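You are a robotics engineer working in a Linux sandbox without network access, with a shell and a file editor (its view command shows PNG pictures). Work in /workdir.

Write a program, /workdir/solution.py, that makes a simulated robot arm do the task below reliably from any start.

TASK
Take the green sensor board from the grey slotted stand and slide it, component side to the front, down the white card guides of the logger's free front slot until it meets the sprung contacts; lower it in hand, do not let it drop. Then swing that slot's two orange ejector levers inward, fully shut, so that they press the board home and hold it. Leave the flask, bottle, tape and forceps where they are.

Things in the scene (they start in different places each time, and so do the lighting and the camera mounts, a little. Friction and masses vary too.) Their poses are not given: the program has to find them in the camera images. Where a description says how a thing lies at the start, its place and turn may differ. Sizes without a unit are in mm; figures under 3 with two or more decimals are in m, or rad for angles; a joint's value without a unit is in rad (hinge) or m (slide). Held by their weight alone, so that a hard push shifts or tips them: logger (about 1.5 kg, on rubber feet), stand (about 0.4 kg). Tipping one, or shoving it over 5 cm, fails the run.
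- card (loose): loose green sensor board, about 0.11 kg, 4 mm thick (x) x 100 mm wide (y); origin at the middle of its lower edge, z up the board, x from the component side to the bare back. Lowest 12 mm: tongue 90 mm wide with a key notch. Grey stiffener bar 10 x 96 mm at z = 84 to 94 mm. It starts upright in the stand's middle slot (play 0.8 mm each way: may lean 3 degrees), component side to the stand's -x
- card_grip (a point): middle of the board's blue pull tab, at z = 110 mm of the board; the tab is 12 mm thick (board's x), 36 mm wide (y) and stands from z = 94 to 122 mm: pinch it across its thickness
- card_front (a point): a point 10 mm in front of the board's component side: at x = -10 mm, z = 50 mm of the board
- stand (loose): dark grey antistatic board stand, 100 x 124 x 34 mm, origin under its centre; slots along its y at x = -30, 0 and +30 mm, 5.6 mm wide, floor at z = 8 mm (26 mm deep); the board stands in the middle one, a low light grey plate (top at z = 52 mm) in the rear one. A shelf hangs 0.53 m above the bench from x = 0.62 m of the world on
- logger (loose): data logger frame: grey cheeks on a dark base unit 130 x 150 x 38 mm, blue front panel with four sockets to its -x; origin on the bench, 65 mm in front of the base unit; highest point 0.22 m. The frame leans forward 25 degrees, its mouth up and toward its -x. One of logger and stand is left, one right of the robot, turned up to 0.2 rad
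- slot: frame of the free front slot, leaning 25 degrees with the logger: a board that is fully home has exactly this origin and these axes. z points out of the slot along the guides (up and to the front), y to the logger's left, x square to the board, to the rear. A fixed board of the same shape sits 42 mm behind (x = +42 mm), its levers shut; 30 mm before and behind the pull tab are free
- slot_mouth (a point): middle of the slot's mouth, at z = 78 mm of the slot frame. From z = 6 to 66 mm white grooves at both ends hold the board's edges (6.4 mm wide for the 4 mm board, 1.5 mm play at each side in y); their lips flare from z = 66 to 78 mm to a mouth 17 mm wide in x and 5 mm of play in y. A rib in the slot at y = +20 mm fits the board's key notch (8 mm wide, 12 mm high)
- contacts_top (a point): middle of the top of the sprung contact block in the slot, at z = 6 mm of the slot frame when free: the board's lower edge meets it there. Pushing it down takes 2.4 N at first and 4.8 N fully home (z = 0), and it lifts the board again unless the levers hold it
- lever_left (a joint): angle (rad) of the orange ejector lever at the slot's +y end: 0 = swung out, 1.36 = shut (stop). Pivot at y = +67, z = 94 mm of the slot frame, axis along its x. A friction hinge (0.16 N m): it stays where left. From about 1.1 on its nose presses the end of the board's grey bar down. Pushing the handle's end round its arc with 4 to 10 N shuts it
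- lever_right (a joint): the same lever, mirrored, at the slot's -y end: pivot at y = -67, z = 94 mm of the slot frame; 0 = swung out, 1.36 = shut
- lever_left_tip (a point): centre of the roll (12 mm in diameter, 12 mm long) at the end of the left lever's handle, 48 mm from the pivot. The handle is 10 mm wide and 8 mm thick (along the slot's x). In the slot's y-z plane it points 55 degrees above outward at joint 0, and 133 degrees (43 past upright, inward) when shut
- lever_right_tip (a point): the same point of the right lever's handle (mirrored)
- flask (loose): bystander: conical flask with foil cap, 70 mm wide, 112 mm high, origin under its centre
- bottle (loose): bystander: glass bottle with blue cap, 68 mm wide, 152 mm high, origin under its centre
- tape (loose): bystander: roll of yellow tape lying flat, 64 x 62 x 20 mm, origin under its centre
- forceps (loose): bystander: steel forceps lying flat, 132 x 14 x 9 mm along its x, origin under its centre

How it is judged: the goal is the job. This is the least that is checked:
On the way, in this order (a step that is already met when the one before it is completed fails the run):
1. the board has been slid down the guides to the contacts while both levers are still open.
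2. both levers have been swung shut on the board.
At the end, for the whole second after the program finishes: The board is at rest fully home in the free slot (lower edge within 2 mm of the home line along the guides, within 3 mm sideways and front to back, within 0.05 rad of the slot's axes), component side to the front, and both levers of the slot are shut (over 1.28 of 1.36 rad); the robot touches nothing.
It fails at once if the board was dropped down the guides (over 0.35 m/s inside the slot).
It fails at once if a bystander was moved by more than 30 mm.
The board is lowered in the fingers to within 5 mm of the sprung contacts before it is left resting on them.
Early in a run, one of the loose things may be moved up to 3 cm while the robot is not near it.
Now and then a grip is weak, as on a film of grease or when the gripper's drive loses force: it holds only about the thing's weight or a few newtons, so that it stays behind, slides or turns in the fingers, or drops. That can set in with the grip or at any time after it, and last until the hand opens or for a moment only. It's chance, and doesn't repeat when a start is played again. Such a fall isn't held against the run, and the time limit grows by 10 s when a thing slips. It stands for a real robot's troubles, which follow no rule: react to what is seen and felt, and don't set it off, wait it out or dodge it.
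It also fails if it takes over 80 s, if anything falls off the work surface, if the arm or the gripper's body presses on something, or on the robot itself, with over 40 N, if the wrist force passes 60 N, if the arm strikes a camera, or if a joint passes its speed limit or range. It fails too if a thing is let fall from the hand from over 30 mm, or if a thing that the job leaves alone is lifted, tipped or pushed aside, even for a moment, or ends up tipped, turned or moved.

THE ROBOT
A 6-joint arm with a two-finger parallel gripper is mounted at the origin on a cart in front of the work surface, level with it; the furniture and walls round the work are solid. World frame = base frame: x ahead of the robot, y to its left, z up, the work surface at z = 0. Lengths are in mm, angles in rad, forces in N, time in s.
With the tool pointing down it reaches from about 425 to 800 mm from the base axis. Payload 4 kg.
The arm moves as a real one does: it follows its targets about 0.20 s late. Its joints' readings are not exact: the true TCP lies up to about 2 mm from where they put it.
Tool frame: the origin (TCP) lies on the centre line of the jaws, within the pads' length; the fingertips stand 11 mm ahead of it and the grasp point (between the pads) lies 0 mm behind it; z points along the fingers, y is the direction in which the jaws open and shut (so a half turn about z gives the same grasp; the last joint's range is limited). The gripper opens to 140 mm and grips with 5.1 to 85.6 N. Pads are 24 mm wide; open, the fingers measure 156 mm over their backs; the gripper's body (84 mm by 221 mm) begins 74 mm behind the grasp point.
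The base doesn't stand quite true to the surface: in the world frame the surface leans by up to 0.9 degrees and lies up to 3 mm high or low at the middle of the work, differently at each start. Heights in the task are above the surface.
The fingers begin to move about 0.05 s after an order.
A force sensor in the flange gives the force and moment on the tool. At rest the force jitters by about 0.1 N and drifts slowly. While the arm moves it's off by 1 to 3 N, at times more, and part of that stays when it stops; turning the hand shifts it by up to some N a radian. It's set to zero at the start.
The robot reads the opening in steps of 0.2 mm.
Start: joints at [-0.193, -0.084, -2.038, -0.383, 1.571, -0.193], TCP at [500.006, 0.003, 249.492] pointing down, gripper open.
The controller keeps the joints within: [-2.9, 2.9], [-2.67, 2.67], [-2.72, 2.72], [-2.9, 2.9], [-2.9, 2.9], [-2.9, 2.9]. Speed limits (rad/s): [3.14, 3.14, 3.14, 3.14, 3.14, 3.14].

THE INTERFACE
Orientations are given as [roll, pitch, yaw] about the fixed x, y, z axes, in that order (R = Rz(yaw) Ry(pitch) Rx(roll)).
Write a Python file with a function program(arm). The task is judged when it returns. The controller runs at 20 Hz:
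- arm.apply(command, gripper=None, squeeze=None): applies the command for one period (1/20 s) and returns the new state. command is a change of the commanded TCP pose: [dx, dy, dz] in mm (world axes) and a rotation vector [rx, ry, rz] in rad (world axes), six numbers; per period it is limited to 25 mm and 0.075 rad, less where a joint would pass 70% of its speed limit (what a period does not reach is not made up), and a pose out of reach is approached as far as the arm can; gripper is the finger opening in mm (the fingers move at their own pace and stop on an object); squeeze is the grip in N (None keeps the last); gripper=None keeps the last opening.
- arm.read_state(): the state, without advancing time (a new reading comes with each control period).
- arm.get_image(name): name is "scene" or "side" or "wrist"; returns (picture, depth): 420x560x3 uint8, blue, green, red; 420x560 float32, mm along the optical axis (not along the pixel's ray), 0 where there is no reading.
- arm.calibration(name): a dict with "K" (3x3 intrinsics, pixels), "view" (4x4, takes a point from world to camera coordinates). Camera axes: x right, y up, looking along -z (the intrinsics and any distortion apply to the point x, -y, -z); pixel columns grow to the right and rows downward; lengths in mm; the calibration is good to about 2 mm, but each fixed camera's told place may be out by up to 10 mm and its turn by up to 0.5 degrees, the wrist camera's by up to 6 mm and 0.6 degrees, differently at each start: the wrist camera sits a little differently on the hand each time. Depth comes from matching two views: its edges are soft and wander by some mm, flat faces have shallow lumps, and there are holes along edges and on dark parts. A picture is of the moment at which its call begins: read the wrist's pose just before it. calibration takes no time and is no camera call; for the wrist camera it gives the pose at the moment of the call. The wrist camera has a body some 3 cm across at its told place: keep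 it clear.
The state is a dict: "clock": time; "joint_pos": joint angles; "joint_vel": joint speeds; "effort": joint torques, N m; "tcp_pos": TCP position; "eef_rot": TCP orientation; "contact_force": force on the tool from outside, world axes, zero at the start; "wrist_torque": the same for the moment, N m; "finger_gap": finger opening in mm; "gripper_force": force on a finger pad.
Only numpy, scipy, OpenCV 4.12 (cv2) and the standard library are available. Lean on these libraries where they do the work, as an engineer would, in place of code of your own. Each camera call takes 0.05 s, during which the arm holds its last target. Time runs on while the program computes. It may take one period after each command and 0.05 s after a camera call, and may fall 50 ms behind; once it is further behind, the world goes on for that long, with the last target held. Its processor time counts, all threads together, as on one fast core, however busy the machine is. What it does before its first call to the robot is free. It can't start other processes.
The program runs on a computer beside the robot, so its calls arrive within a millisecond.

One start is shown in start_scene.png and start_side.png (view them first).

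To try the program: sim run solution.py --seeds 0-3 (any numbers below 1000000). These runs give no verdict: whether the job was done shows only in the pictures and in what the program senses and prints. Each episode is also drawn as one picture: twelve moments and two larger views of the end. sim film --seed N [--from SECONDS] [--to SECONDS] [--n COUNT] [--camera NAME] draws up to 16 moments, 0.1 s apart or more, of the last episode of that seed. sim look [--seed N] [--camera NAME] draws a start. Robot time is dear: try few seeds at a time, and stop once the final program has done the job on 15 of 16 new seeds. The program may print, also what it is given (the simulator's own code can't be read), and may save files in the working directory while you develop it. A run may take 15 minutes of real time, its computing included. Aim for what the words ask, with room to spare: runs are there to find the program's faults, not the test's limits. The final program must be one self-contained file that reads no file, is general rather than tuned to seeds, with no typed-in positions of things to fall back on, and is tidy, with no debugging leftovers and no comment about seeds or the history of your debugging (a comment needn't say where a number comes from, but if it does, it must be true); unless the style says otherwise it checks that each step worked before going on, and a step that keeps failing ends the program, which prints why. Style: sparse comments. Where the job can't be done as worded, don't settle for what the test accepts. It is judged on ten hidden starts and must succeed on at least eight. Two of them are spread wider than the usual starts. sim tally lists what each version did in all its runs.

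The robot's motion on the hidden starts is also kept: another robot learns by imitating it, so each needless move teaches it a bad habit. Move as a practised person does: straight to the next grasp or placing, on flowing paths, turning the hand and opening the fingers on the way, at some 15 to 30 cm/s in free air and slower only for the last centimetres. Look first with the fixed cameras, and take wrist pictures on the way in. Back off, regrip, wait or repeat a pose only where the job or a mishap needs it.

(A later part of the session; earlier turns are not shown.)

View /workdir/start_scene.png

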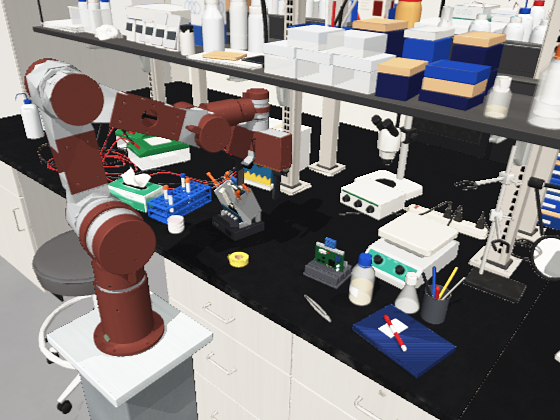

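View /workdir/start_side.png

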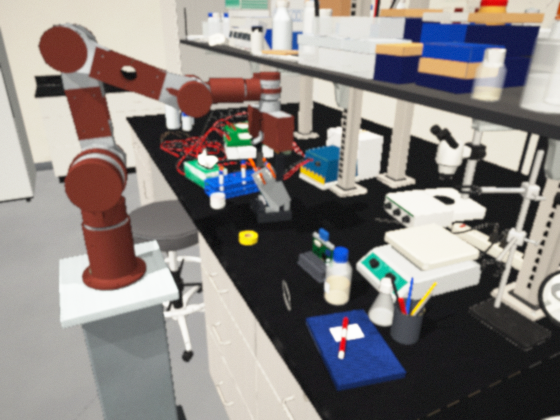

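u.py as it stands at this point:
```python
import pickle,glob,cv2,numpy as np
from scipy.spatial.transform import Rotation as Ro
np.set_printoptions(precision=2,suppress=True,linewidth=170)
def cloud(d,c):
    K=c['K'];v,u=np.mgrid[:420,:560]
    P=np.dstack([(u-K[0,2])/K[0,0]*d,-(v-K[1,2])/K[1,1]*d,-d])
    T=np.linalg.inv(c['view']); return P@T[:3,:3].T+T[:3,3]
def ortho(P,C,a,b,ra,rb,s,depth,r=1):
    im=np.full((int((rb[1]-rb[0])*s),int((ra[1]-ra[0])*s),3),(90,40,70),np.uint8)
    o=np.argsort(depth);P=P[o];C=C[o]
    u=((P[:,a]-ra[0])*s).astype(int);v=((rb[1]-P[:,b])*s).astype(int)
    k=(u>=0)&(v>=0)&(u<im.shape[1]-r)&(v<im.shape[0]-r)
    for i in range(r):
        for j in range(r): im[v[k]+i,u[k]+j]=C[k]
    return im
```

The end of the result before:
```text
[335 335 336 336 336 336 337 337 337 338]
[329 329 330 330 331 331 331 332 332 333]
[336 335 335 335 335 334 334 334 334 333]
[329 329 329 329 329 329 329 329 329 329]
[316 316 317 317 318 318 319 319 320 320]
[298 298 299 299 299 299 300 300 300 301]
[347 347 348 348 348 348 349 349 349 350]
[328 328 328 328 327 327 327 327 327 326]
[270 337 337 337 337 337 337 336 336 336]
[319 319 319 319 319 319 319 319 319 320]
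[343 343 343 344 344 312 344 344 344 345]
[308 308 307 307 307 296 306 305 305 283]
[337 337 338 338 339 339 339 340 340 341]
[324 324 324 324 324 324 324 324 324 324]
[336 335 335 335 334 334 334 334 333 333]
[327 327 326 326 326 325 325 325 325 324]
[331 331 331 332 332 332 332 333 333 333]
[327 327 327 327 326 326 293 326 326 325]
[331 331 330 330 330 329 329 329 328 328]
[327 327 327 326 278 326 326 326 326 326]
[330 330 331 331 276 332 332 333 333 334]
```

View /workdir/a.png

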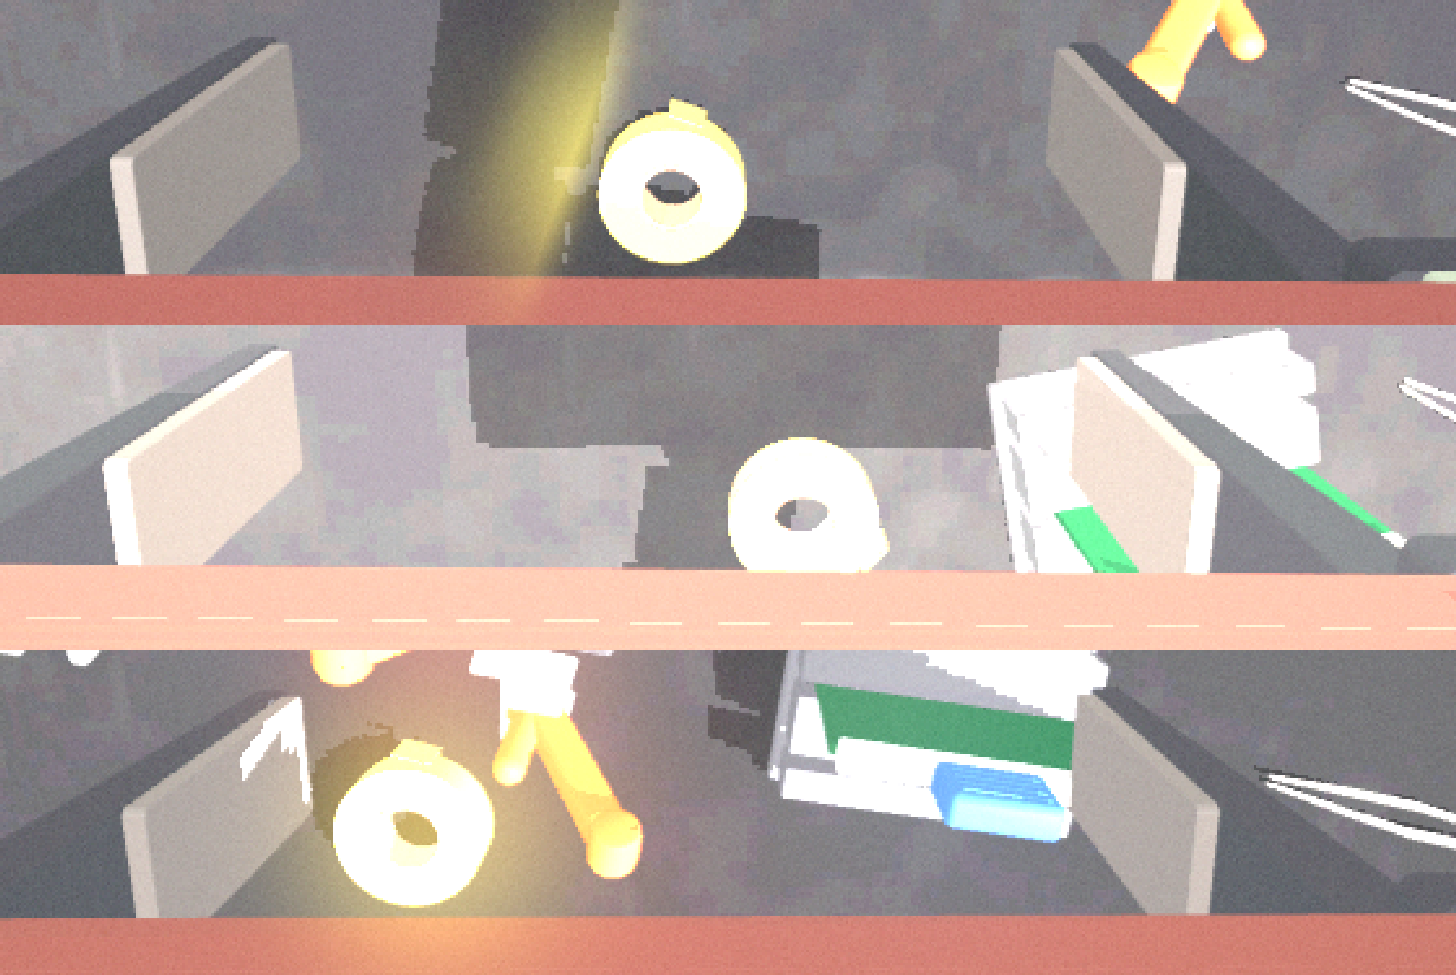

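```bash
cd /workdir; cat > cal.py <<'E'
from u import *
from scipy.optimize import least_squares
from scipy.ndimage import map_coordinates
fs=sorted(glob.glob('d/start*'))
def lines(m,h):
    hw,t,z0,z1,bx,bz,dy=m[:7];L=[];h=h+dy
    for s in (1,-1):
        L+=[((hw-1,s*(h+t),z0),(-2,s*(h+t),z0)),((hw,s*(h+t),z0+2),(hw,s*(h+t),z1-2)),((hw-2,s*h,z1),(2-hw,s*h,z1)),((-hw,s*h,z1-2),(-hw,s*h,-12))]
    L+=[((bx,-30,bz),(bx,5,bz)),((bx,10,bz),(bx,50,bz))]
    L=np.array(L,float);w=np.linspace(0,1,12)[None,:,None]
    return (L[:,:1]*(1-w)+L[:,1:]*w).reshape(-1,3),np.repeat(L[:,1]-L[:,0],12,0)
def mk(M,x):
    T=M.copy();T[:3,:3]=Ro.from_rotvec(x[3:6]).as_matrix()@M[:3,:3];T[:3,3]+=x[:3];return T
def proj(K,T,P):
    q=(P-T[:3,3])@T[:3,:3];return np.stack([K[0,2]-K[0,0]*q[...,0]/q[...,2],K[1,2]+K[1,1]*q[...,1]/q[...,2]],-1)
m=np.array([11,2.5,-40,10,22,-92,0,12])
D=[]
for f in fs:
    o=pickle.load(open(f,'rb'));im,d,c=o['wrist'];s=o['s']
    M=np.array([[0.0009,0.9734,0.2289,68.235],[1,-.001,0.0003,10.115],[0.0005,0.2289,-.9734,-170.86],[0,0,0,1]])
    T=np.eye(4);T[:3,:3]=Ro.from_euler('xyz',s['eef_rot']).as_matrix();T[:3,3]=s['tcp_pos'];M=np.linalg.inv(c['view']@T)
    k=(d>0)&(d<200);X=(cloud(d,c)[k]-T[:3,3])@T[:3,:3]
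    q=X[(X[:,2]>-30)&(X[:,2]<0)&(abs(X[:,0])<4)&(abs(abs(X[:,1])-70)<8)]
    dy=-(np.median(q[q[:,1]>0,1])+np.median(q[q[:,1]<0,1]))/2
    dx=22-np.median(X[X[:,2]<-105,0])
    D.append(dict(im=cv2.GaussianBlur(im.astype(np.float32),(0,0),.7),K=c['K'],M=M,x=np.r_[dx,dy,0,0,0,0],h=s['finger_gap']/2,Xc=(X-M[:3,3])@M[:3,:3]))
def match(e,r):
    P,t=lines(m,e['h']);T=mk(e['M'],e['x']);p=proj(e['K'],T,P);n=proj(e['K'],T,P+t*.01)-p;n=n[:,::-1]*[1,-1];n/=np.linalg.norm(n,axis=1)[:,None]
    o=np.arange(-r,r+.01,.25);q=(p[:,None]+o[None,:,None]*n[:,None]).astype(np.float32)
    pr=cv2.remap(e['im'],q[...,0],q[...,1],cv2.INTER_CUBIC);g=np.linalg.norm(pr[:,4:]-pr[:,:-4],axis=2)
    e['q']=p+o[2:-2][g.argmax(1)][:,None]*n;e['n']=n
    X=e['Xc']@T[:3,:3].T+T[:3,3]
    e['a']=e['Xc'][(X[:,2]>-32)&(X[:,2]<0)&(abs(X[:,0])<6)&(abs(abs(X[:,1])-e['h'])<2.5)][::20]
    e['b']=e['Xc'][X[:,2]<-102][::400]
def res(e,x,m):
    T=mk(e['M'],x);P,_=lines(m,e['h'])
    return np.r_[((proj(e['K'],T,P)-e['q'])*e['n']).sum(1)/.5,(abs(e['a']@T[1,:3]+T[1,3])-e['h']-m[6])/1.5,(e['b']@T[0,:3]+T[0,3]-m[4])/1,x[:3]/3,x[3:]/.005]
for r in (12,6,3,2):
    for e in D:
        for _ in range(2):
            match(e,r);e['x']=least_squares(lambda x:res(e,x,m),e['x'],loss='cauchy',f_scale=1.5,x_scale=[1,1,1,.01,.01,.01]).x
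    def F(z): 
        mm=np.r_[z[:7],12]
        return np.concatenate([res(e,z[7+6*i:13+6*i],mm) for i,e in enumerate(D)])
    z=least_squares(F,np.r_[m[:7],np.concatenate([e['x'] for e in D])],loss='cauchy',f_scale=2,x_scale='jac',max_nfev=12).x
    m[:7]=z[:7]
    for i,e in enumerate(D): e['x']=z[7+6*i:13+6*i]
    print(m)
for e in D: r=res(e,e['x'],m);print(e['x']*[1,1,1,57.3,57.3,57.3],np.median(abs(r[:120])).round(2),(abs(r[:120])<2).mean().round(2),(r[120:120+len(e['a'])].mean()*1.5).round(2))
print(np.mean([e['x'] for e in D],0)*[1,1,1,57.3,57.3,57.3])
E
time python3 cal.py
```

```text
[ 11.39   2.89 -41.04   9.4   24.79 -93.27  -0.27  12.  ]
[ 11.24   3.29 -42.47   7.25  25.42 -95.58  -0.22  12.  ]
[ 11.24   3.29 -42.36   7.37  25.38 -95.48  -0.22  12.  ]
[ 11.21   3.37 -42.2    7.4   25.44 -95.47  -0.21  12.  ]
[ 4.75 -0.81 -3.56  0.51  0.02  0.07] 0.1 1.0 0.45
[ 2.58  2.33 -0.84  0.01 -0.44 -0.31] 0.06 1.0 0.03
[ 0.21 -2.35  2.97 -0.16  0.11  0.23] 0.06 1.0 -0.32
[ 1.15 -2.35  0.71  0.14 -0.41  0.11] 0.04 1.0 -0.13
[-3.03  0.93  2.82  0.27 -0.1  -0.24] 0.07 0.98 0.11
[-4.04 -2.05 -3.54  0.02 -0.07 -0.18] 0.1 0.97 -0.25
[ 2.17 -1.76  1.88 -0.05  0.54 -0.24] 0.45 0.99 -0.02
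[-0.37 -1.11  1.21 -0.25  0.08  0.1 ] 0.05 0.98 -0.12
[ 2.96 -2.03 -0.17 -0.13 -0.11  0.03] 0.26 0.99 0.02
[-1.4   0.27  0.43  0.3  -0.14  0.15] 0.08 0.98 -0.03
[ 3.07  1.06  1.7   0.22  0.12 -0.05] 0.17 0.92 -0.21
[-1.36  0.01 -6.02 -0.03  0.07  0.44] 0.11 0.99 0.14
[ 4.34 -0.82 -2.46  0.27  0.07 -0.16] 0.46 0.96 0.28
[-1.72 -0.51  2.56 -0.22  0.02 -0.04] 0.06 1.0 -0.08
[ 2.31  3.97 -0.55 -0.04  0.09  0.29] 0.19 1.0 -0.17
[-0.32  1.94 -0.18  0.1   0.29  0.4 ] 0.15 0.98 0.03
[ 1.15 -2.85  1.8   0.26 -0.37 -0.  ] 0.07 0.99 -0.02
[-0.61 -0.85  0.78 -0.18  0.26  0.19] 0.04 0.99 0.09
[ 3.64  3.01 -4.57 -0.27 -0.02  0.24] 0.07 1.0 0.07
[-0.95  4.16 -0.05  0.32  0.34 -0.73] 0.87 0.73 -0.23
[ 1.57  2.22 -0.09  0.32  0.02 -0.18] 0.09 0.99 0.32
[ 0.77  0.11 -0.25  0.07  0.02  0.01]

real	0m11.524s
user	0m34.452s
sys	0m0.385s
```

```bash
cd /workdir; cat > p1.py <<'E'
"""Move the sensor board from its stand into the logger's free slot and shut both levers.

Lengths are in mm, angles in rad, forces in N. Poses are 4x4 matrices.
"""
import itertools

import cv2
import numpy as np
from scipy.interpolate import BSpline
from scipy.spatial import ConvexHull
from scipy.spatial.transform import Rotation

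cv2.setNumThreads(1)

LEAN = np.radians(25)        # of the slot
SLOT_HEIGHT = 77.0           # slot origin above the bench
STAND_FLOOR = 8.0
TAB_TOP = 122.0              # board frame
GRIP_Z = 105.0
CONTACTS_Z = 6.0             # slot frame
MOUTH_Z = 78.0
REAR_X = 42.0
PIVOT_Y, PIVOT_Z = 67.0, 94.0
HANDLE, ROLL = 48.0, 6.0
HANDLE_OPEN = np.radians(55)
SHUT = 1.36
TIP, PAD_HALF = 11.0, 12.0   # tool frame
SQUEEZE = 50.0
FAST = 260.0


class Failure(Exception):
    pass


# ---------------------------------------------------------------- geometry

def pose(p=(0, 0, 0), turn=(0, 0, 0)):
    T = np.eye(4)
    T[:3, :3] = cv2.Rodrigues(np.array(turn, float))[0]
    T[:3, 3] = p
    return T


def turn_of(R):
    return Rotation.from_matrix(R[:3, :3]).as_rotvec()


def nudged(T, d):
    """T shifted by d[:3] and turned about its own origin by d[3:], in world axes."""
    out = pose(T[:3, 3] + d[:3], d[3:6])
    out[:3, :3] = out[:3, :3] @ T[:3, :3]
    return out


def change(A, B):
    return np.r_[B[:3, 3] - A[:3, 3], turn_of(B[:3, :3] @ A[:3, :3].T)]


def put(T, points):
    return np.asarray(points, float) @ T[:3, :3].T + T[:3, 3]


def about(point, turn):
    return pose(point, turn) @ pose(-np.asarray(point, float))


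inv, norm = np.linalg.inv, np.linalg.norm
START = pose((500.006, 0.003, 249.492), (np.pi, 0, 0))


def joints_for(T):
    """Inverse kinematics, elbow up."""
    wrist = put(T, (0, 0, -249.47))
    reach = np.sqrt(wrist[0] ** 2 + wrist[1] ** 2 - 95.66 ** 2)
    q1 = np.arctan2(wrist[1], wrist[0]) - np.arctan2(95.66, reach)
    R = pose(turn=(0, 0, -q1)) @ T
    pitch = np.arctan2(-R[2, 2], R[0, 2])
    pitch = (pitch + np.pi / 2) % (2 * np.pi) - np.pi / 2
    x, z = reach - 227.06 * np.sin(pitch), wrist[2] - 301.55 - 227.06 * np.cos(pitch)
    a, b = 315.51, 312.82
    q3 = -np.arccos(np.clip((x * x + z * z - a * a - b * b) / (2 * a * b), -1, 1))
    q2 = np.arctan2(x, z) + np.arctan2(b * np.sin(q3), a + b * np.cos(q3))
    return np.array([q1, q2, q3, pitch - q2 + q3, np.arccos(-R[1, 2]),
                     np.arctan2(-R[1, 0], -R[1, 1])])


# ---------------------------------------------------------------- part models

class Part:
    """A convex solid and the name of its colour."""

    def __init__(self, colour, points):
        hull = ConvexHull(points)
        self.colour = colour
        self.corners = hull.points[hull.vertices]
        self.faces = np.unique(hull.equations.round(5), axis=0)


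def box(colour, low, high, radius=0.0):
    ball = np.array([d for d in itertools.product((-1, 0, 1), repeat=3) if any(d)], float)
    ball *= radius / norm(ball, axis=1)[:, None]
    core = np.array(list(itertools.product(*zip(np.add(low, radius), np.subtract(high, radius)))))
    return Part(colour, (core[:, None] + ball).reshape(-1, 3))


TAB = box("blue", (-6, -18, 93), (6, 18, TAB_TOP), 2.5)
BAR = box("grey", (-5, -48, 84), (5, 48, 94))
PLATE = box("green", (-2, -50, 12), (2, 50, 84))
LEVER_ARM = box("orange", (-4, 0, -5), (4, HANDLE, 5), 1.5)
LEVER_ROLL = Part("orange", [(x, HANDLE + r * np.cos(a), r * np.sin(a))
                             for x, r in ((-6, 5), (-5, ROLL), (5, ROLL), (6, 5))
                             for a in np.arange(16) * np.pi / 8])


def lever_frame(side, angle):
    """In the slot frame; y runs along the handle. side is +1 for left, -1 for right."""
    return (pose(turn=(0, 0, 0 if side > 0 else np.pi))
            @ pose((0, PIVOT_Y, PIVOT_Z), (HANDLE_OPEN + angle, 0, 0)))


REAR = pose((REAR_X, 0, 0))
REAR_LEVERS = [REAR @ lever_frame(side, SHUT) for side in (1, -1)]


def logger_parts(slot, angles):
    levers = REAR_LEVERS + [lever_frame(1, angles[0]), lever_frame(-1, angles[1])]
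    return [(TAB, slot @ REAR)] + [(part, slot @ T) for T in levers
                                   for part in (LEVER_ARM, LEVER_ROLL)]


def board_parts(board):
    return [(TAB, board), (BAR, board), (PLATE, board)]


# ---------------------------------------------------------------- vision

def project(K, camera, points):
    q = (points - camera[:3, 3]) @ camera[:3, :3]
    depth = -q[..., 2]
    return np.stack([K[0, 2] + K[0, 0] * q[..., 0] / depth,
                     K[1, 2] - K[1, 1] * q[..., 1] / depth], -1), depth


class View:
    def __init__(self, arm, name, correction=np.eye(4)):
        told = arm.calibration(name)
        self.image, self.depth = arm.get_image(name)
        self.K = np.asarray(told["K"])
        self.camera = inv(told["view"]) @ correction
        b, g, r = cv2.split(cv2.GaussianBlur(self.image, (3, 3), 0.6).astype(np.int16))
        self.masks = {
            "orange": (r - b > 60) & (3 * (r - b) > r) & (8 * (r - g) > r) & (8 * (g - b) > r),
            "blue": (b - r > 40) & (4 * (b - r) > b) & (b > g) & (3 * (g - r) > b - r),
            "green": (g - r > 12) & (4 * (g - r) > g) & (5 * (g - b) > g),
        }
        self.masks["grey"] = ~(self.masks["orange"] | self.masks["blue"] | self.masks["green"])

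    def project(self, points):
        return project(self.K, self.camera, points)

    def lift(self, u, v, depth):
        K = self.K
        return put(self.camera, np.stack([(u - K[0, 2]) / K[0, 0] * depth,
                                          (K[1, 2] - v) / K[1, 1] * depth, -depth], -1))

    def cloud(self, colour=None, stride=1):
        keep = self.depth > 0 if colour is None else (self.depth > 0) & self.masks[colour]
        v, u = np.nonzero(keep[::stride, ::stride])
        u, v = u * stride, v * stride
        return self.lift(u, v, self.depth[v, u])

    def evidence(self, colour, corners, count=260):
        """Outline pixels, the nearest depth round each, and surface points of a colour."""
        pixels = self.project(corners)[0]
        size = self.depth.shape[::-1]
        u0, v0 = np.clip(pixels.min(0) - 16, 0, size).astype(int)
        u1, v1 = np.clip(pixels.max(0) + 16, 0, size).astype(int)
        if min(u1 - u0, v1 - v0) < 4:
            return np.zeros((0, 2)), np.zeros(0), np.zeros((0, 3))
        mask, depth = self.masks[colour][v0:v1, u0:u1], self.depth[v0:v1, u0:u1]
        mask = cv2.morphologyEx(mask.astype(np.uint8), cv2.MORPH_CLOSE, np.ones((3, 3)))
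        edge = np.r_[np.argwhere(mask[1:] != mask[:-1]) + (0.5, 0),
                     np.argwhere(mask[:, 1:] != mask[:, :-1]) + (0, 0.5)]
        edge = edge[:0] if colour == "grey" else edge[::len(edge) // count + 1]
        nearest = cv2.erode(np.where(depth > 0, depth, np.float32(1e4)), np.ones((9, 9)))
        spread = cv2.morphologyEx(depth, cv2.MORPH_GRADIENT, np.ones((5, 5)))
        inner = np.argwhere((cv2.erode(mask, np.ones((7, 7))) > 0) & (depth > 0) & (spread < 5))
        v, u = inner[::len(inner) // (4 * count if colour == "grey" else count // 2) + 1].T
        return (edge[:, ::-1] + (u0, v0), nearest[tuple(edge.astype(int).T)],
                self.lift(u + u0, v + v0, depth[v, u]))


def outline_matches(view, parts, edge, nearest):
    """For each outline pixel: the part, its point, the normal there and the gap along it."""
    found = []
    for part, T in parts:
        pixels, depth = view.project(put(T, part.corners))
        ring = cv2.convexHull(pixels.astype(np.float32), returnPoints=False)[:, 0]
        after = np.roll(ring, -1)
        a, run = pixels[ring], pixels[after] - pixels[ring]
        length = norm(run, axis=1) + 1e-9
        normal = run[:, ::-1] * (1, -1) / length[:, None]
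        gaps = edge @ normal.T - (a * normal).sum(1)
        k = gaps.argmax(1)
        t = np.clip(((edge - a[k]) * run[k]).sum(1) / length[k] ** 2, 0, 1)
        found.append(np.c_[gaps.max(1), normal[k], depth[ring[k]] * (1 - t) + depth[after[k]] * t])
    found = np.array(found)
    which = found[:, :, 0].argmin(0)
    gap, nu, nv, depth = found[which, np.arange(len(edge))].T
    K = view.K
    tilt = (nu * (edge[:, 0] - K[0, 2]) + nv * (edge[:, 1] - K[1, 2])) / K[0, 0]
    normal = np.c_[nu, -nv, tilt] @ view.camera[:3, :3].T
    point = view.lift(edge[:, 0] - gap * nu, edge[:, 1] - gap * nv, depth)
    clear = nearest > depth - 35
    return which[clear], point[clear], normal[clear], (gap * depth / K[0, 0])[clear]


def surface_matches(view, parts, points):
    """The same for depth points, against the faces turned to the camera."""
    found = []
    for part, T in parts:
        normals = part.faces[:, :3] @ T[:3, :3].T
        offsets = part.faces[:, 3] - normals @ T[:3, 3]
        gaps = points @ normals.T + offsets
        sight = view.camera[:3, 3] - put(T, part.corners.mean(0))
        facing = normals @ sight > 0.4 * norm(sight)
        front = gaps[:, facing]
        found.append(np.c_[np.maximum(gaps.max(1), abs(front.max(1))), front.max(1),
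                           normals[facing][front.argmax(1)]])
    found = np.array(found)
    which = found[:, :, 0].argmin(0)
    best = found[which, np.arange(len(points))]
    over = best[:, 0] < abs(best[:, 1]) + 1.5
    return which[over], points[over], best[over, 2:], best[over, 1]


def fit(view, model, start, sigma, gates=(8, 4, 2, 1.2, 1.2)):
    """Fit model(x), a list of (part, pose), to colour outlines and depth.

    Returns x and, for each part, the number of outline pixels that agree with it.
    """
    start, sigma = np.array(start, float), np.array(sigma, float)
    x = start.copy()
    parts = model(x)
    groups = {}
    for i, (part, _) in enumerate(parts):
        groups.setdefault(part.colour, []).append(i)
    seen = {colour: view.evidence(colour, np.vstack([put(parts[i][1], parts[i][0].corners)
                                                     for i in members]))
            for colour, members in groups.items()}
    poses = np.array([T for _, T in parts])
    motion = np.array([(np.array([T for _, T in model(x + 1e-4 * e)]) - poses) @ inv(poses)
                       for e in np.eye(len(x))])[:, :, :3] / 1e-4
    for gate in gates:
        H, g = np.diag(sigma ** -2), (start - x) / sigma ** 2
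        support = np.zeros(len(parts))
        for colour, members in groups.items():
            edge, nearest, points = seen[colour]
            own = [parts[i] for i in members]
            for is_outline, (which, point, normal, gap) in (
                    (True, outline_matches(view, own, edge, nearest)),
                    (False, surface_matches(view, own, points))):
                which = np.array(members)[which]
                noise, reach = (0.6, gate) if is_outline else (1.5, gate + 1.5)
                J = np.einsum("pnij,nj,ni->np", motion[:, which],
                              np.c_[point, np.ones(len(point))], normal)
                weight = np.clip(1 - (gap / reach) ** 2, 0, 1) ** 2 / noise ** 2
                H, g = H + (J.T * weight) @ J, g + (J.T * weight) @ gap
                if is_outline:
                    support += np.bincount(which[abs(gap) < 0.8], minlength=len(parts))
        x += np.linalg.solve(H, g)
        parts = model(x)
    return x, support


def calibrate_mount(view, tool, gap):
    """The wrist camera's pose on the hand, from the outlines of the open pads and the palm."""
    told = inv(tool) @ view.camera
    half, back, w, root, end, palm_x, palm_z = gap / 2 - 0.2, 3.4, 11.2, -41.2, 8.4, 25.4, -94.5
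    lines = [((palm_x, -30, palm_z), (palm_x, 5, palm_z)), ((palm_x, 10, palm_z), (palm_x, 50, palm_z))]
    for face, rim in ((half, half + back), (-half, -half - back)):
        lines += [((w - 1, rim, root), (-2, rim, root)), ((w, rim, root + 2), (w, rim, end - 2)),
                  ((w - 2, face, end), (2 - w, face, end)), ((-w, face, end - 2), (-w, face, -12))]
    marks = np.vstack([np.linspace(a, b, 12) for a, b in lines])
    along = np.repeat([np.subtract(b, a) for a, b in lines], 12, axis=0)

    def pixels(x, points=marks):
        return project(view.K, nudged(told, x), points)[0]

    normal = (pixels(np.zeros(6), marks + 0.01 * along) - pixels(np.zeros(6)))[:, ::-1] * (1, -1)
    normal /= norm(normal, axis=1)[:, None]
    image = cv2.GaussianBlur(view.image.astype(np.float32), (0, 0), 0.7)

    def contrast(at, width):
        a, b = (cv2.remap(image, (at + s * width * normal).astype(np.float32), None, cv2.INTER_CUBIC)
                for s in (1, -1))
        return norm(a - b, axis=-1)

    X = put(inv(tool), view.cloud(stride=3))
    pads = X[(abs(X[:, 2] + 15) < 15) & (abs(X[:, 0]) < 4) & (abs(abs(X[:, 1]) - half) < 9), 1]
    rough = (palm_x - np.median(X[X[:, 2] < palm_z - 10, 0]),
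             -(np.median(pads[pads > 0]) + np.median(pads[pads < 0])) / 2, 0)
    shifts = rough + np.mgrid[-2:2.1:0.5, -1:1.1:0.5, -7:7.1:1].reshape(3, -1).T
    score = np.minimum(contrast(pixels(np.zeros(6), marks - shifts[:, None]), 1.5), 40).sum(1)
    x = np.r_[shifts[score.argmax()], 0, 0, 0]
    sigma = np.repeat((3.0, 0.005), 3)
    for reach in (4, 3, 2, 2, 1.5, 1.5):
        at = pixels(x)
        offsets = np.arange(-reach, reach + 0.01, 0.25)
        miss = offsets[contrast(at + offsets[:, None, None] * normal, 0.5).argmax(0)]
        J = np.array([((pixels(x + 1e-4 * e) - at) * normal).sum(1) / 1e-4 for e in np.eye(6)])
        weight = 4 / (1 + (3 * miss / reach) ** 2)
        x += np.linalg.solve((J * weight) @ J.T + np.diag(sigma ** -2),
                             (J * weight) @ miss - x / sigma ** 2)
    if np.mean(abs(miss) < 1) < 0.5:
        raise Failure("the wrist camera does not show the finger pads")
    return nudged(told, x)


def find_bench(view):
    """Coefficients of the bench plane z = a x + b y + c."""
    P = view.cloud(stride=6)
    A = np.c_[P[:, :2], np.ones(len(P))]
    plane = np.zeros(3)
    for gate in (15, 6, 3):
        on = abs(A @ plane - P[:, 2]) < gate
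        plane = np.linalg.lstsq(A[on], P[on, 2], rcond=None)[0]
    return plane


def on_bench(plane, x, y, yaw):
    return (pose((x, y, plane @ (x, y, 1)), (plane[1], -plane[0], 0)) @ pose(turn=(0, 0, yaw)))


BOARD_IN_STAND = pose((0, 0, STAND_FLOOR))
SLOT_IN_LOGGER = pose((0, 0, SLOT_HEIGHT), (0, -LEAN, 0))
BOARD_MARKS = {
    "blue": put(BOARD_IN_STAND, [(0, y, z) for y in (-13, 13) for z in (101, 117)]),
    "green": put(BOARD_IN_STAND, [(0, 46, 40), (0, 46, 65), (0, 20, 52), (0, 0, 72),
                                  (0, -48, 45), (0, -48, 72)]),
}
LOGGER_MARKS = {
    "blue": put(SLOT_IN_LOGGER @ REAR, [(0, 0, 117), (0, 12, 117)]),
    "orange": np.vstack([put(SLOT_IN_LOGGER @ T, [(0, 20, 0), (0, HANDLE, 0)])
                         for T in REAR_LEVERS + [lever_frame(1, 0.1), lever_frame(-1, 0.1)]]),
}


def search(views, plane, marks, max_yaw, centre, span):
    """Pose on the bench at which coloured marks fall best on their colours, and the misfit."""
    fields = [(view, points, cv2.distanceTransform((~view.masks[colour]).astype(np.uint8),
                                                   cv2.DIST_L2, 3))
              for view in views for colour, points in marks.items()]

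    def misfit(places):
        c, s = np.cos(places[:, 2:]), np.sin(places[:, 2:])
        height = places[:, :2] @ plane[:2, None] + plane[2]
        costs = []
        for view, points, field in fields:
            x, y, z = points.T
            world = np.stack([places[:, :1] + c * x - s * y, places[:, 1:2] + s * x + c * y,
                              height + z], -1)
            costs.append(cv2.remap(field, view.project(world)[0].astype(np.float32), None,
                                   cv2.INTER_LINEAR, borderValue=99))
        return np.sqrt((np.minimum(np.hstack(costs), 10) ** 2).mean(1))

    def grid(middle, reach, step):
        axes = [m + np.arange(-(r // d), r // d + 1) * d for m, r, d in zip(middle, reach, step)]
        return np.stack(np.meshgrid(*axes), -1).reshape(-1, 3)

    places = grid((*centre, 0), (*span, 0), (12, 12, 1))
    places = grid(places[misfit(places).argmin()], (16, 16, max_yaw), (4, 4, 0.12))
    costs = misfit(places)
    return on_bench(plane, *places[costs.argmin()]), costs.min()


def spot_tab(view, plane, board_in_base, near):
    """Pose on the bench of the thing that holds a board, from the top of that board's tab."""
    top = put(board_in_base, (0, 0, TAB_TOP))
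    P = put(inv(near), view.cloud("blue"))
    P = P[(norm(P[:, :2] - top[:2], axis=1) < 80) & (abs(P[:, 2] - top[2]) < 8), :2]
    if len(P) > 100:
        P = P[norm(P - np.median(P, axis=0), axis=1) < 24]
    if len(P) <= 100:
        return None
    spread, axes = np.linalg.eigh(np.cov(P.T))
    if not 8 < np.sqrt(spread[1]) < 13:
        return None
    yaw = np.arctan(-axes[0, 1] / axes[1, 1])
    return near @ pose((*P.mean(0), 0), (0, 0, yaw)) @ pose((-top[0], -top[1], 0))


def see_board(view, guess):
    """Refined pose of a board whose tilt is known, or None."""
    def placed(x):
        return guess @ pose(x[:3], (0, 0, x[3]))

    x, support = fit(view, lambda x: board_parts(placed(x))[:2], np.zeros(4), (10, 10, 4, 0.2))
    return placed(x) if support[0] > 70 else None


def see_logger(view, guess, angles, gates=(8, 5, 3, 2, 1.2, 1.2)):
    """Refined slot pose and lever angles, with how well each front lever is seen, or None."""
    middle = put(guess, (25, 0, 115))

    def placed(x):
        return pose(x[:3]) @ about(middle, (0, 0, x[3])) @ guess

    x, support = fit(view, lambda x: logger_parts(placed(x), x[4:]), (0, 0, 0, 0, *angles),
                     (10, 10, 5, 0.1, 0.2, 0.2), gates)
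    if support[0] < 50 or support[1:].sum() < 70:
        return None
    return placed(x), x[4:], support[[6, 8]]
E
cat > t1.py <<'E'
from p1 import *
import u,pickle,glob,time
class Fake:
    def __init__(s,o): s.o=o
    def calibration(s,n): return s.o[n][2]
    def get_image(s,n): return s.o[n][:2]
def tool(s):
    T=np.eye(4);T[:3,:3]=Rotation.from_euler('xyz',s['eef_rot']).as_matrix();T[:3,3]=s['tcp_pos'];return T
def xy(T): return None if T is None else np.r_[T[:3,3],np.degrees(np.arctan2(-T[0,1],T[1,1]))]
def draw(v,parts,s=3):
    im=cv2.resize(v.image,None,fx=s,fy=s,interpolation=cv2.INTER_CUBIC)
    for p,T in parts:
        q=(v.project(put(T,p.corners))[0]+.5)*s-.5
        cv2.polylines(im,[cv2.convexHull(np.int32(q*8))],True,(255,0,255),1,cv2.LINE_AA,3)
    return im
if __name__=='__main__':
  for f in sorted(glob.glob('d/start*')):
    o=pickle.load(open(f,'rb'));a=Fake(o);t=[time.process_time()]
    w=View(a,'wrist');T=tool(o['s']);M=calibrate_mount(w,T,o['s']['finger_gap']);d=change(inv(T)@w.camera,M);w.camera=T@M;t.append(time.process_time())
    pl=find_bench(w);vs=[View(a,'scene'),View(a,'side')];t.append(time.process_time())
    B,cb=search(vs,pl,BOARD_MARKS,1.1,(570,0),(230,380));L,cl=search(vs,pl,LOGGER_MARKS,.4,(620,0),(230,380));t.append(time.process_time())
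    b=spot_tab(w,pl,BOARD_IN_STAND,B);l=spot_tab(w,pl,SLOT_IN_LOGGER@REAR,L)
    print(d*[1,1,1,57,57,57],xy(B),'%.1f'%cb,xy(L),'%.1f'%cl,np.diff(t))
    if b is not None: print('     B',xy(b),xy(see_board(w,b@BOARD_IN_STAND)))
    if l is not None: r=see_logger(w,l@SLOT_IN_LOGGER,(.1,.1));print('     L',xy(l),r and (xy(r[0]),r[1:]))
  log,sh=pickle.load(open('d/p2.pkl','rb'));ims=[]
  for i,s in enumerate(sh):
    w=View(Fake({'wrist':s}),'wrist');T=tool(s[3])
    if i==0: M=calibrate_mount(w,T,140.39)
    w.camera=T@M
    if i==0: pl=find_bench(w)
    print(i,find_bench(w)@[[57,0,500],[0,57,0],[0,0,1]])
    t=time.process_time();b=spot_tab(w,pl,BOARD_IN_STAND,on_bench(pl,460,-110,0));l=spot_tab(w,pl,SLOT_IN_LOGGER@REAR,on_bench(pl,540,160,0))
    if b is not None:
        r=see_board(w,b@BOARD_IN_STAND);print('     B',xy(b),xy(r),time.process_time()-t)
        if r is not None and i>1: ims.append(draw(w,board_parts(r))[:1000,650:1050])
    if l is not None:
        r=see_logger(w,l@SLOT_IN_LOGGER,(.1,.1));print('     L',xy(l),r and (xy(r[0]),r[1:]),time.process_time()-t)
        if r and i in (6,8): ims.append(draw(w,logger_parts(*r[:2]))[:1000,800:1200])
  cv2.imwrite('a.png',np.hstack(ims))
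E
OMP_NUM_THREADS=1 python3 t1.py
```

View /workdir/a.png

```text
[ 4.67 -0.85 -2.62  0.49  0.05  0.06] [446.   -84.    -4.12  34.38] 0.7 [528.   144.    -4.39   6.88] 1.0 [0.02 0.   0.02]
     B [447.92 -86.86  -4.1   38.5 ] [445.6  -88.09   4.25  36.54]
     L [535.56 140.27  -4.36   6.93] (array([530.71, 143.11,  71.9 ,   7.9 ]), (array([0.1 , 0.13]), array([ 0., 23.])))
[ 2.48  2.3   0.06  0.   -0.38 -0.31] [498.   228.     3.9  -13.75] 1.2 [ 532.   -200.     -0.44    0.  ] 1.0 [0.02 0.   0.02]
[ 0.21 -2.34  3.88 -0.16  0.12  0.23] [ 482.   -108.      4.33  -20.63] 2.9 [600.   216.     4.56  -6.88] 3.7 [0.02 0.   0.02]
     B [ 484.35 -111.97    4.28   -9.07] [ 482.14 -114.08   11.9   -11.23]
[ 1.14 -2.32  1.62  0.15 -0.4   0.11] [538.   112.     0.13  -6.87] 5.5 [ 620.   -124.     -0.32    6.88] 0.2 [0.01 0.   0.02]
     B [538.94  99.21   0.14 -10.08] [538.16 100.25   7.78  -9.36]
[-3.09  1.01  3.76  0.29 -0.07 -0.22] [ 382.   -188.     -0.89   13.75] 0.5 [576.   204.     5.14  -6.88] 3.5 [0.02 0.   0.02]
[-4.   -2.06 -2.65  0.02 -0.08 -0.18] [466.   192.     5.35  13.75] 0.4 [552.   -92.     0.88  -6.88] 0.4 [0.01 0.   0.02]
     B [471.66 187.11   5.27  14.51] [469.61 190.37  12.66  14.85]
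     L [558.82 -91.76   0.87  -4.96] None
[ 3.76 -1.45  3.66  0.03 -0.03 -0.19] [554.   172.     5.36  -6.87] 0.9 [ 620.   -132.      4.42   -6.87] 1.4 [0.01 0.   0.02]
     B [551.96 169.28   5.32  20.76] [551.85 172.18  13.13  20.37]
     L [ 627.45 -125.9     4.53  -11.12] (array([ 624.28, -128.78,   79.51,   -9.94]), (array([0.12, 0.1 ]), array([24.,  0.])))
[-0.4  -0.91  2.11 -0.2   0.1   0.13] [ 450.   -144.     -2.22  -13.75] 1.9 [516.   156.     0.89 -13.75] 1.5 [0.01 0.   0.02]
[ 2.95 -2.05  0.74 -0.15 -0.1   0.05] [434.   180.     0.08  -6.88] 1.8 [ 532.   -188.      1.17    6.88] 0.2 [0.01 0.   0.02]
     B [456.19 190.74   0.2   -2.14] [453.73 194.2    7.95  -1.92]
[-1.43  0.32  1.36  0.31 -0.13  0.16] [ 398.   -184.      5.02  -27.5 ] 4.0 [548.   144.     1.14   0.  ] 2.3 [0.01 0.   0.02]
[ 3.14  0.94  2.6   0.17  0.11 -0.04] [458.   168.     4.53  13.75] 0.7 [ 616.   -128.      4.96   -6.87] 0.2 [0.01 0.   0.02]
     B [460.46 171.32   4.51  16.35] [458.51 172.92  11.93  16.66]
     L [ 616.57 -122.42    4.94   -5.05] (array([ 614.78, -122.54,   79.11,   -3.86]), (array([0.07, 0.1 ]), array([16.,  0.])))
[-1.46  0.02 -5.07 -0.02  0.1   0.43] [ 438.   -216.      3.02  -20.63] 2.6 [568.   232.     2.14 -13.75] 3.3 [0.01 0.   0.02]
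     B [ 445.46 -208.27    2.94  -16.35] [ 442.38 -212.99   11.43  -15.41]
[ 4.19 -0.82 -1.53  0.26  0.12 -0.16] [ 518.   -220.     -2.45  -41.25] 2.3 [532.   204.     3.03 -13.75] 2.8 [0.01 0.   0.02]
[-1.75 -0.51  3.49 -0.22  0.03 -0.04] [450.   -48.     2.03  20.63] 0.6 [604.    96.     2.63  -6.88] 3.4 [0.01 0.   0.02]
     B [464.86 -34.86   2.09  29.62] [462.8  -36.73   9.84  26.69]
[ 2.26  3.95  0.35 -0.05  0.12  0.3 ] [714.    68.    -0.68 -27.5 ] 4.8 [628.   -52.     0.2    6.87] 1.2 [0.01 0.   0.02]
     L [626.51 -38.23   0.26   4.5 ] None
[-0.28  1.84  0.7   0.07  0.28  0.39] [494.    48.     4.21  13.75] 0.5 [ 620.   -164.      1.94   -6.87] 0.5 [0.01 0.   0.02]
     B [506.1   52.04   4.32  16.55] [504.52  52.83  12.1   16.17]
[ 1.12 -2.88  2.71  0.26 -0.34 -0.01] [402.   192.     4.36  -6.88] 5.5 [568.   -32.     1.19  -6.88] 0.4 [0.01 0.   0.02]
     L [570.69 -27.28   1.19  -3.66] (array([568.21, -28.26,  76.04,  -3.18]), (array([0.06, 0.13]), array([15., 16.])))
[-0.69 -0.76  1.7  -0.15  0.3   0.19] [ 430.   -108.      0.53  -13.75] 1.5 [520.    72.     0.01 -13.75] 2.4 [0.02 0.   0.02]
     B [436.35 -86.65   0.44  -9.76] [433.2  -87.96   8.59  -9.13]
     L [537.31  99.65  -0.05  -9.93] (array([532.47, 102.02,  75.58, -10.73]), (array([0.18, 0.01]), array([ 0., 17.])))
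[ 3.57  3.16 -3.64 -0.23  0.    0.25] [ 498.   -200.      0.59   13.75] 0.9 [596.    20.     1.46  -6.88] 3.4 [0.01 0.   0.02]
     B [ 499.51 -200.35    0.57   15.31] [ 498.15 -206.58    8.52   11.86]
     L [590.47  12.72   1.46  -7.94] (array([587.83,  13.15,  76.89,  -8.22]), (array([0.15, 0.05]), array([20., 15.])))
[-1.66  4.89  3.   -0.12  0.44  0.07] [ 486.   -240.     -2.58    6.88] 0.5 [536.   160.     3.67  -6.88] 2.2 [0.01 0.   0.02]
[ 1.52  2.23  0.81  0.32  0.05 -0.17] [ 490.   -112.     -0.88  -27.5 ] 4.1 [608.   152.    -1.34  -0.  ] 2.1 [0.01 0.   0.02]
     B [486.93 -85.9   -0.81 -13.89] [484.8  -87.82   7.67 -15.11]
0 [ 0.7   0.41 -0.47]
1 [ 0.7   0.38 -0.4 ]
     B [ 460.79 -124.06   -1.84   -8.68] [ 458.72 -126.54    5.85   -8.73] 0.006709340999999869
2 [ 0.71  0.34 -0.44]
     B [ 459.68 -125.     -1.86   -8.43] [ 458.95 -126.72    6.14   -9.87] 0.006350969999999956
3 [ 0.72  0.32 -0.47]
     B [ 459.89 -124.69   -1.86   -9.04] [ 459.44 -126.59    6.13   -8.61] 0.007276031000000183
4 [ 0.72  0.36 -0.67]
5 [ 0.65  0.34 -1.21]
     L [549.85 163.89   1.32 -10.06] (array([548.91, 163.54,  75.47, -11.05]), (array([0.1 , 0.17]), array([ 0., 28.]))) 0.014447262000000016
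6 [ 0.66  0.33 -1.51]
     L [549.31 164.41   1.32 -10.05] (array([548.69, 163.49,  75.29, -10.94]), (array([0.15, 0.18]), array([22.,  3.]))) 0.014791973999999986
7 [ 0.64  0.3  -1.31]
     L [549.19 165.1    1.32 -11.7 ] (array([548.66, 163.27,  75.15, -10.82]), (array([0.15, 0.1 ]), array([33.,  0.]))) 0.01604562399999998
8 [ 0.66  0.31 -1.23]
     L [549.35 165.28   1.32 -12.3 ] (array([548.87, 163.2 ,  75.52, -10.73]), (array([0.05, 0.09]), array([12.,  0.]))) 0.015077702999999998
```

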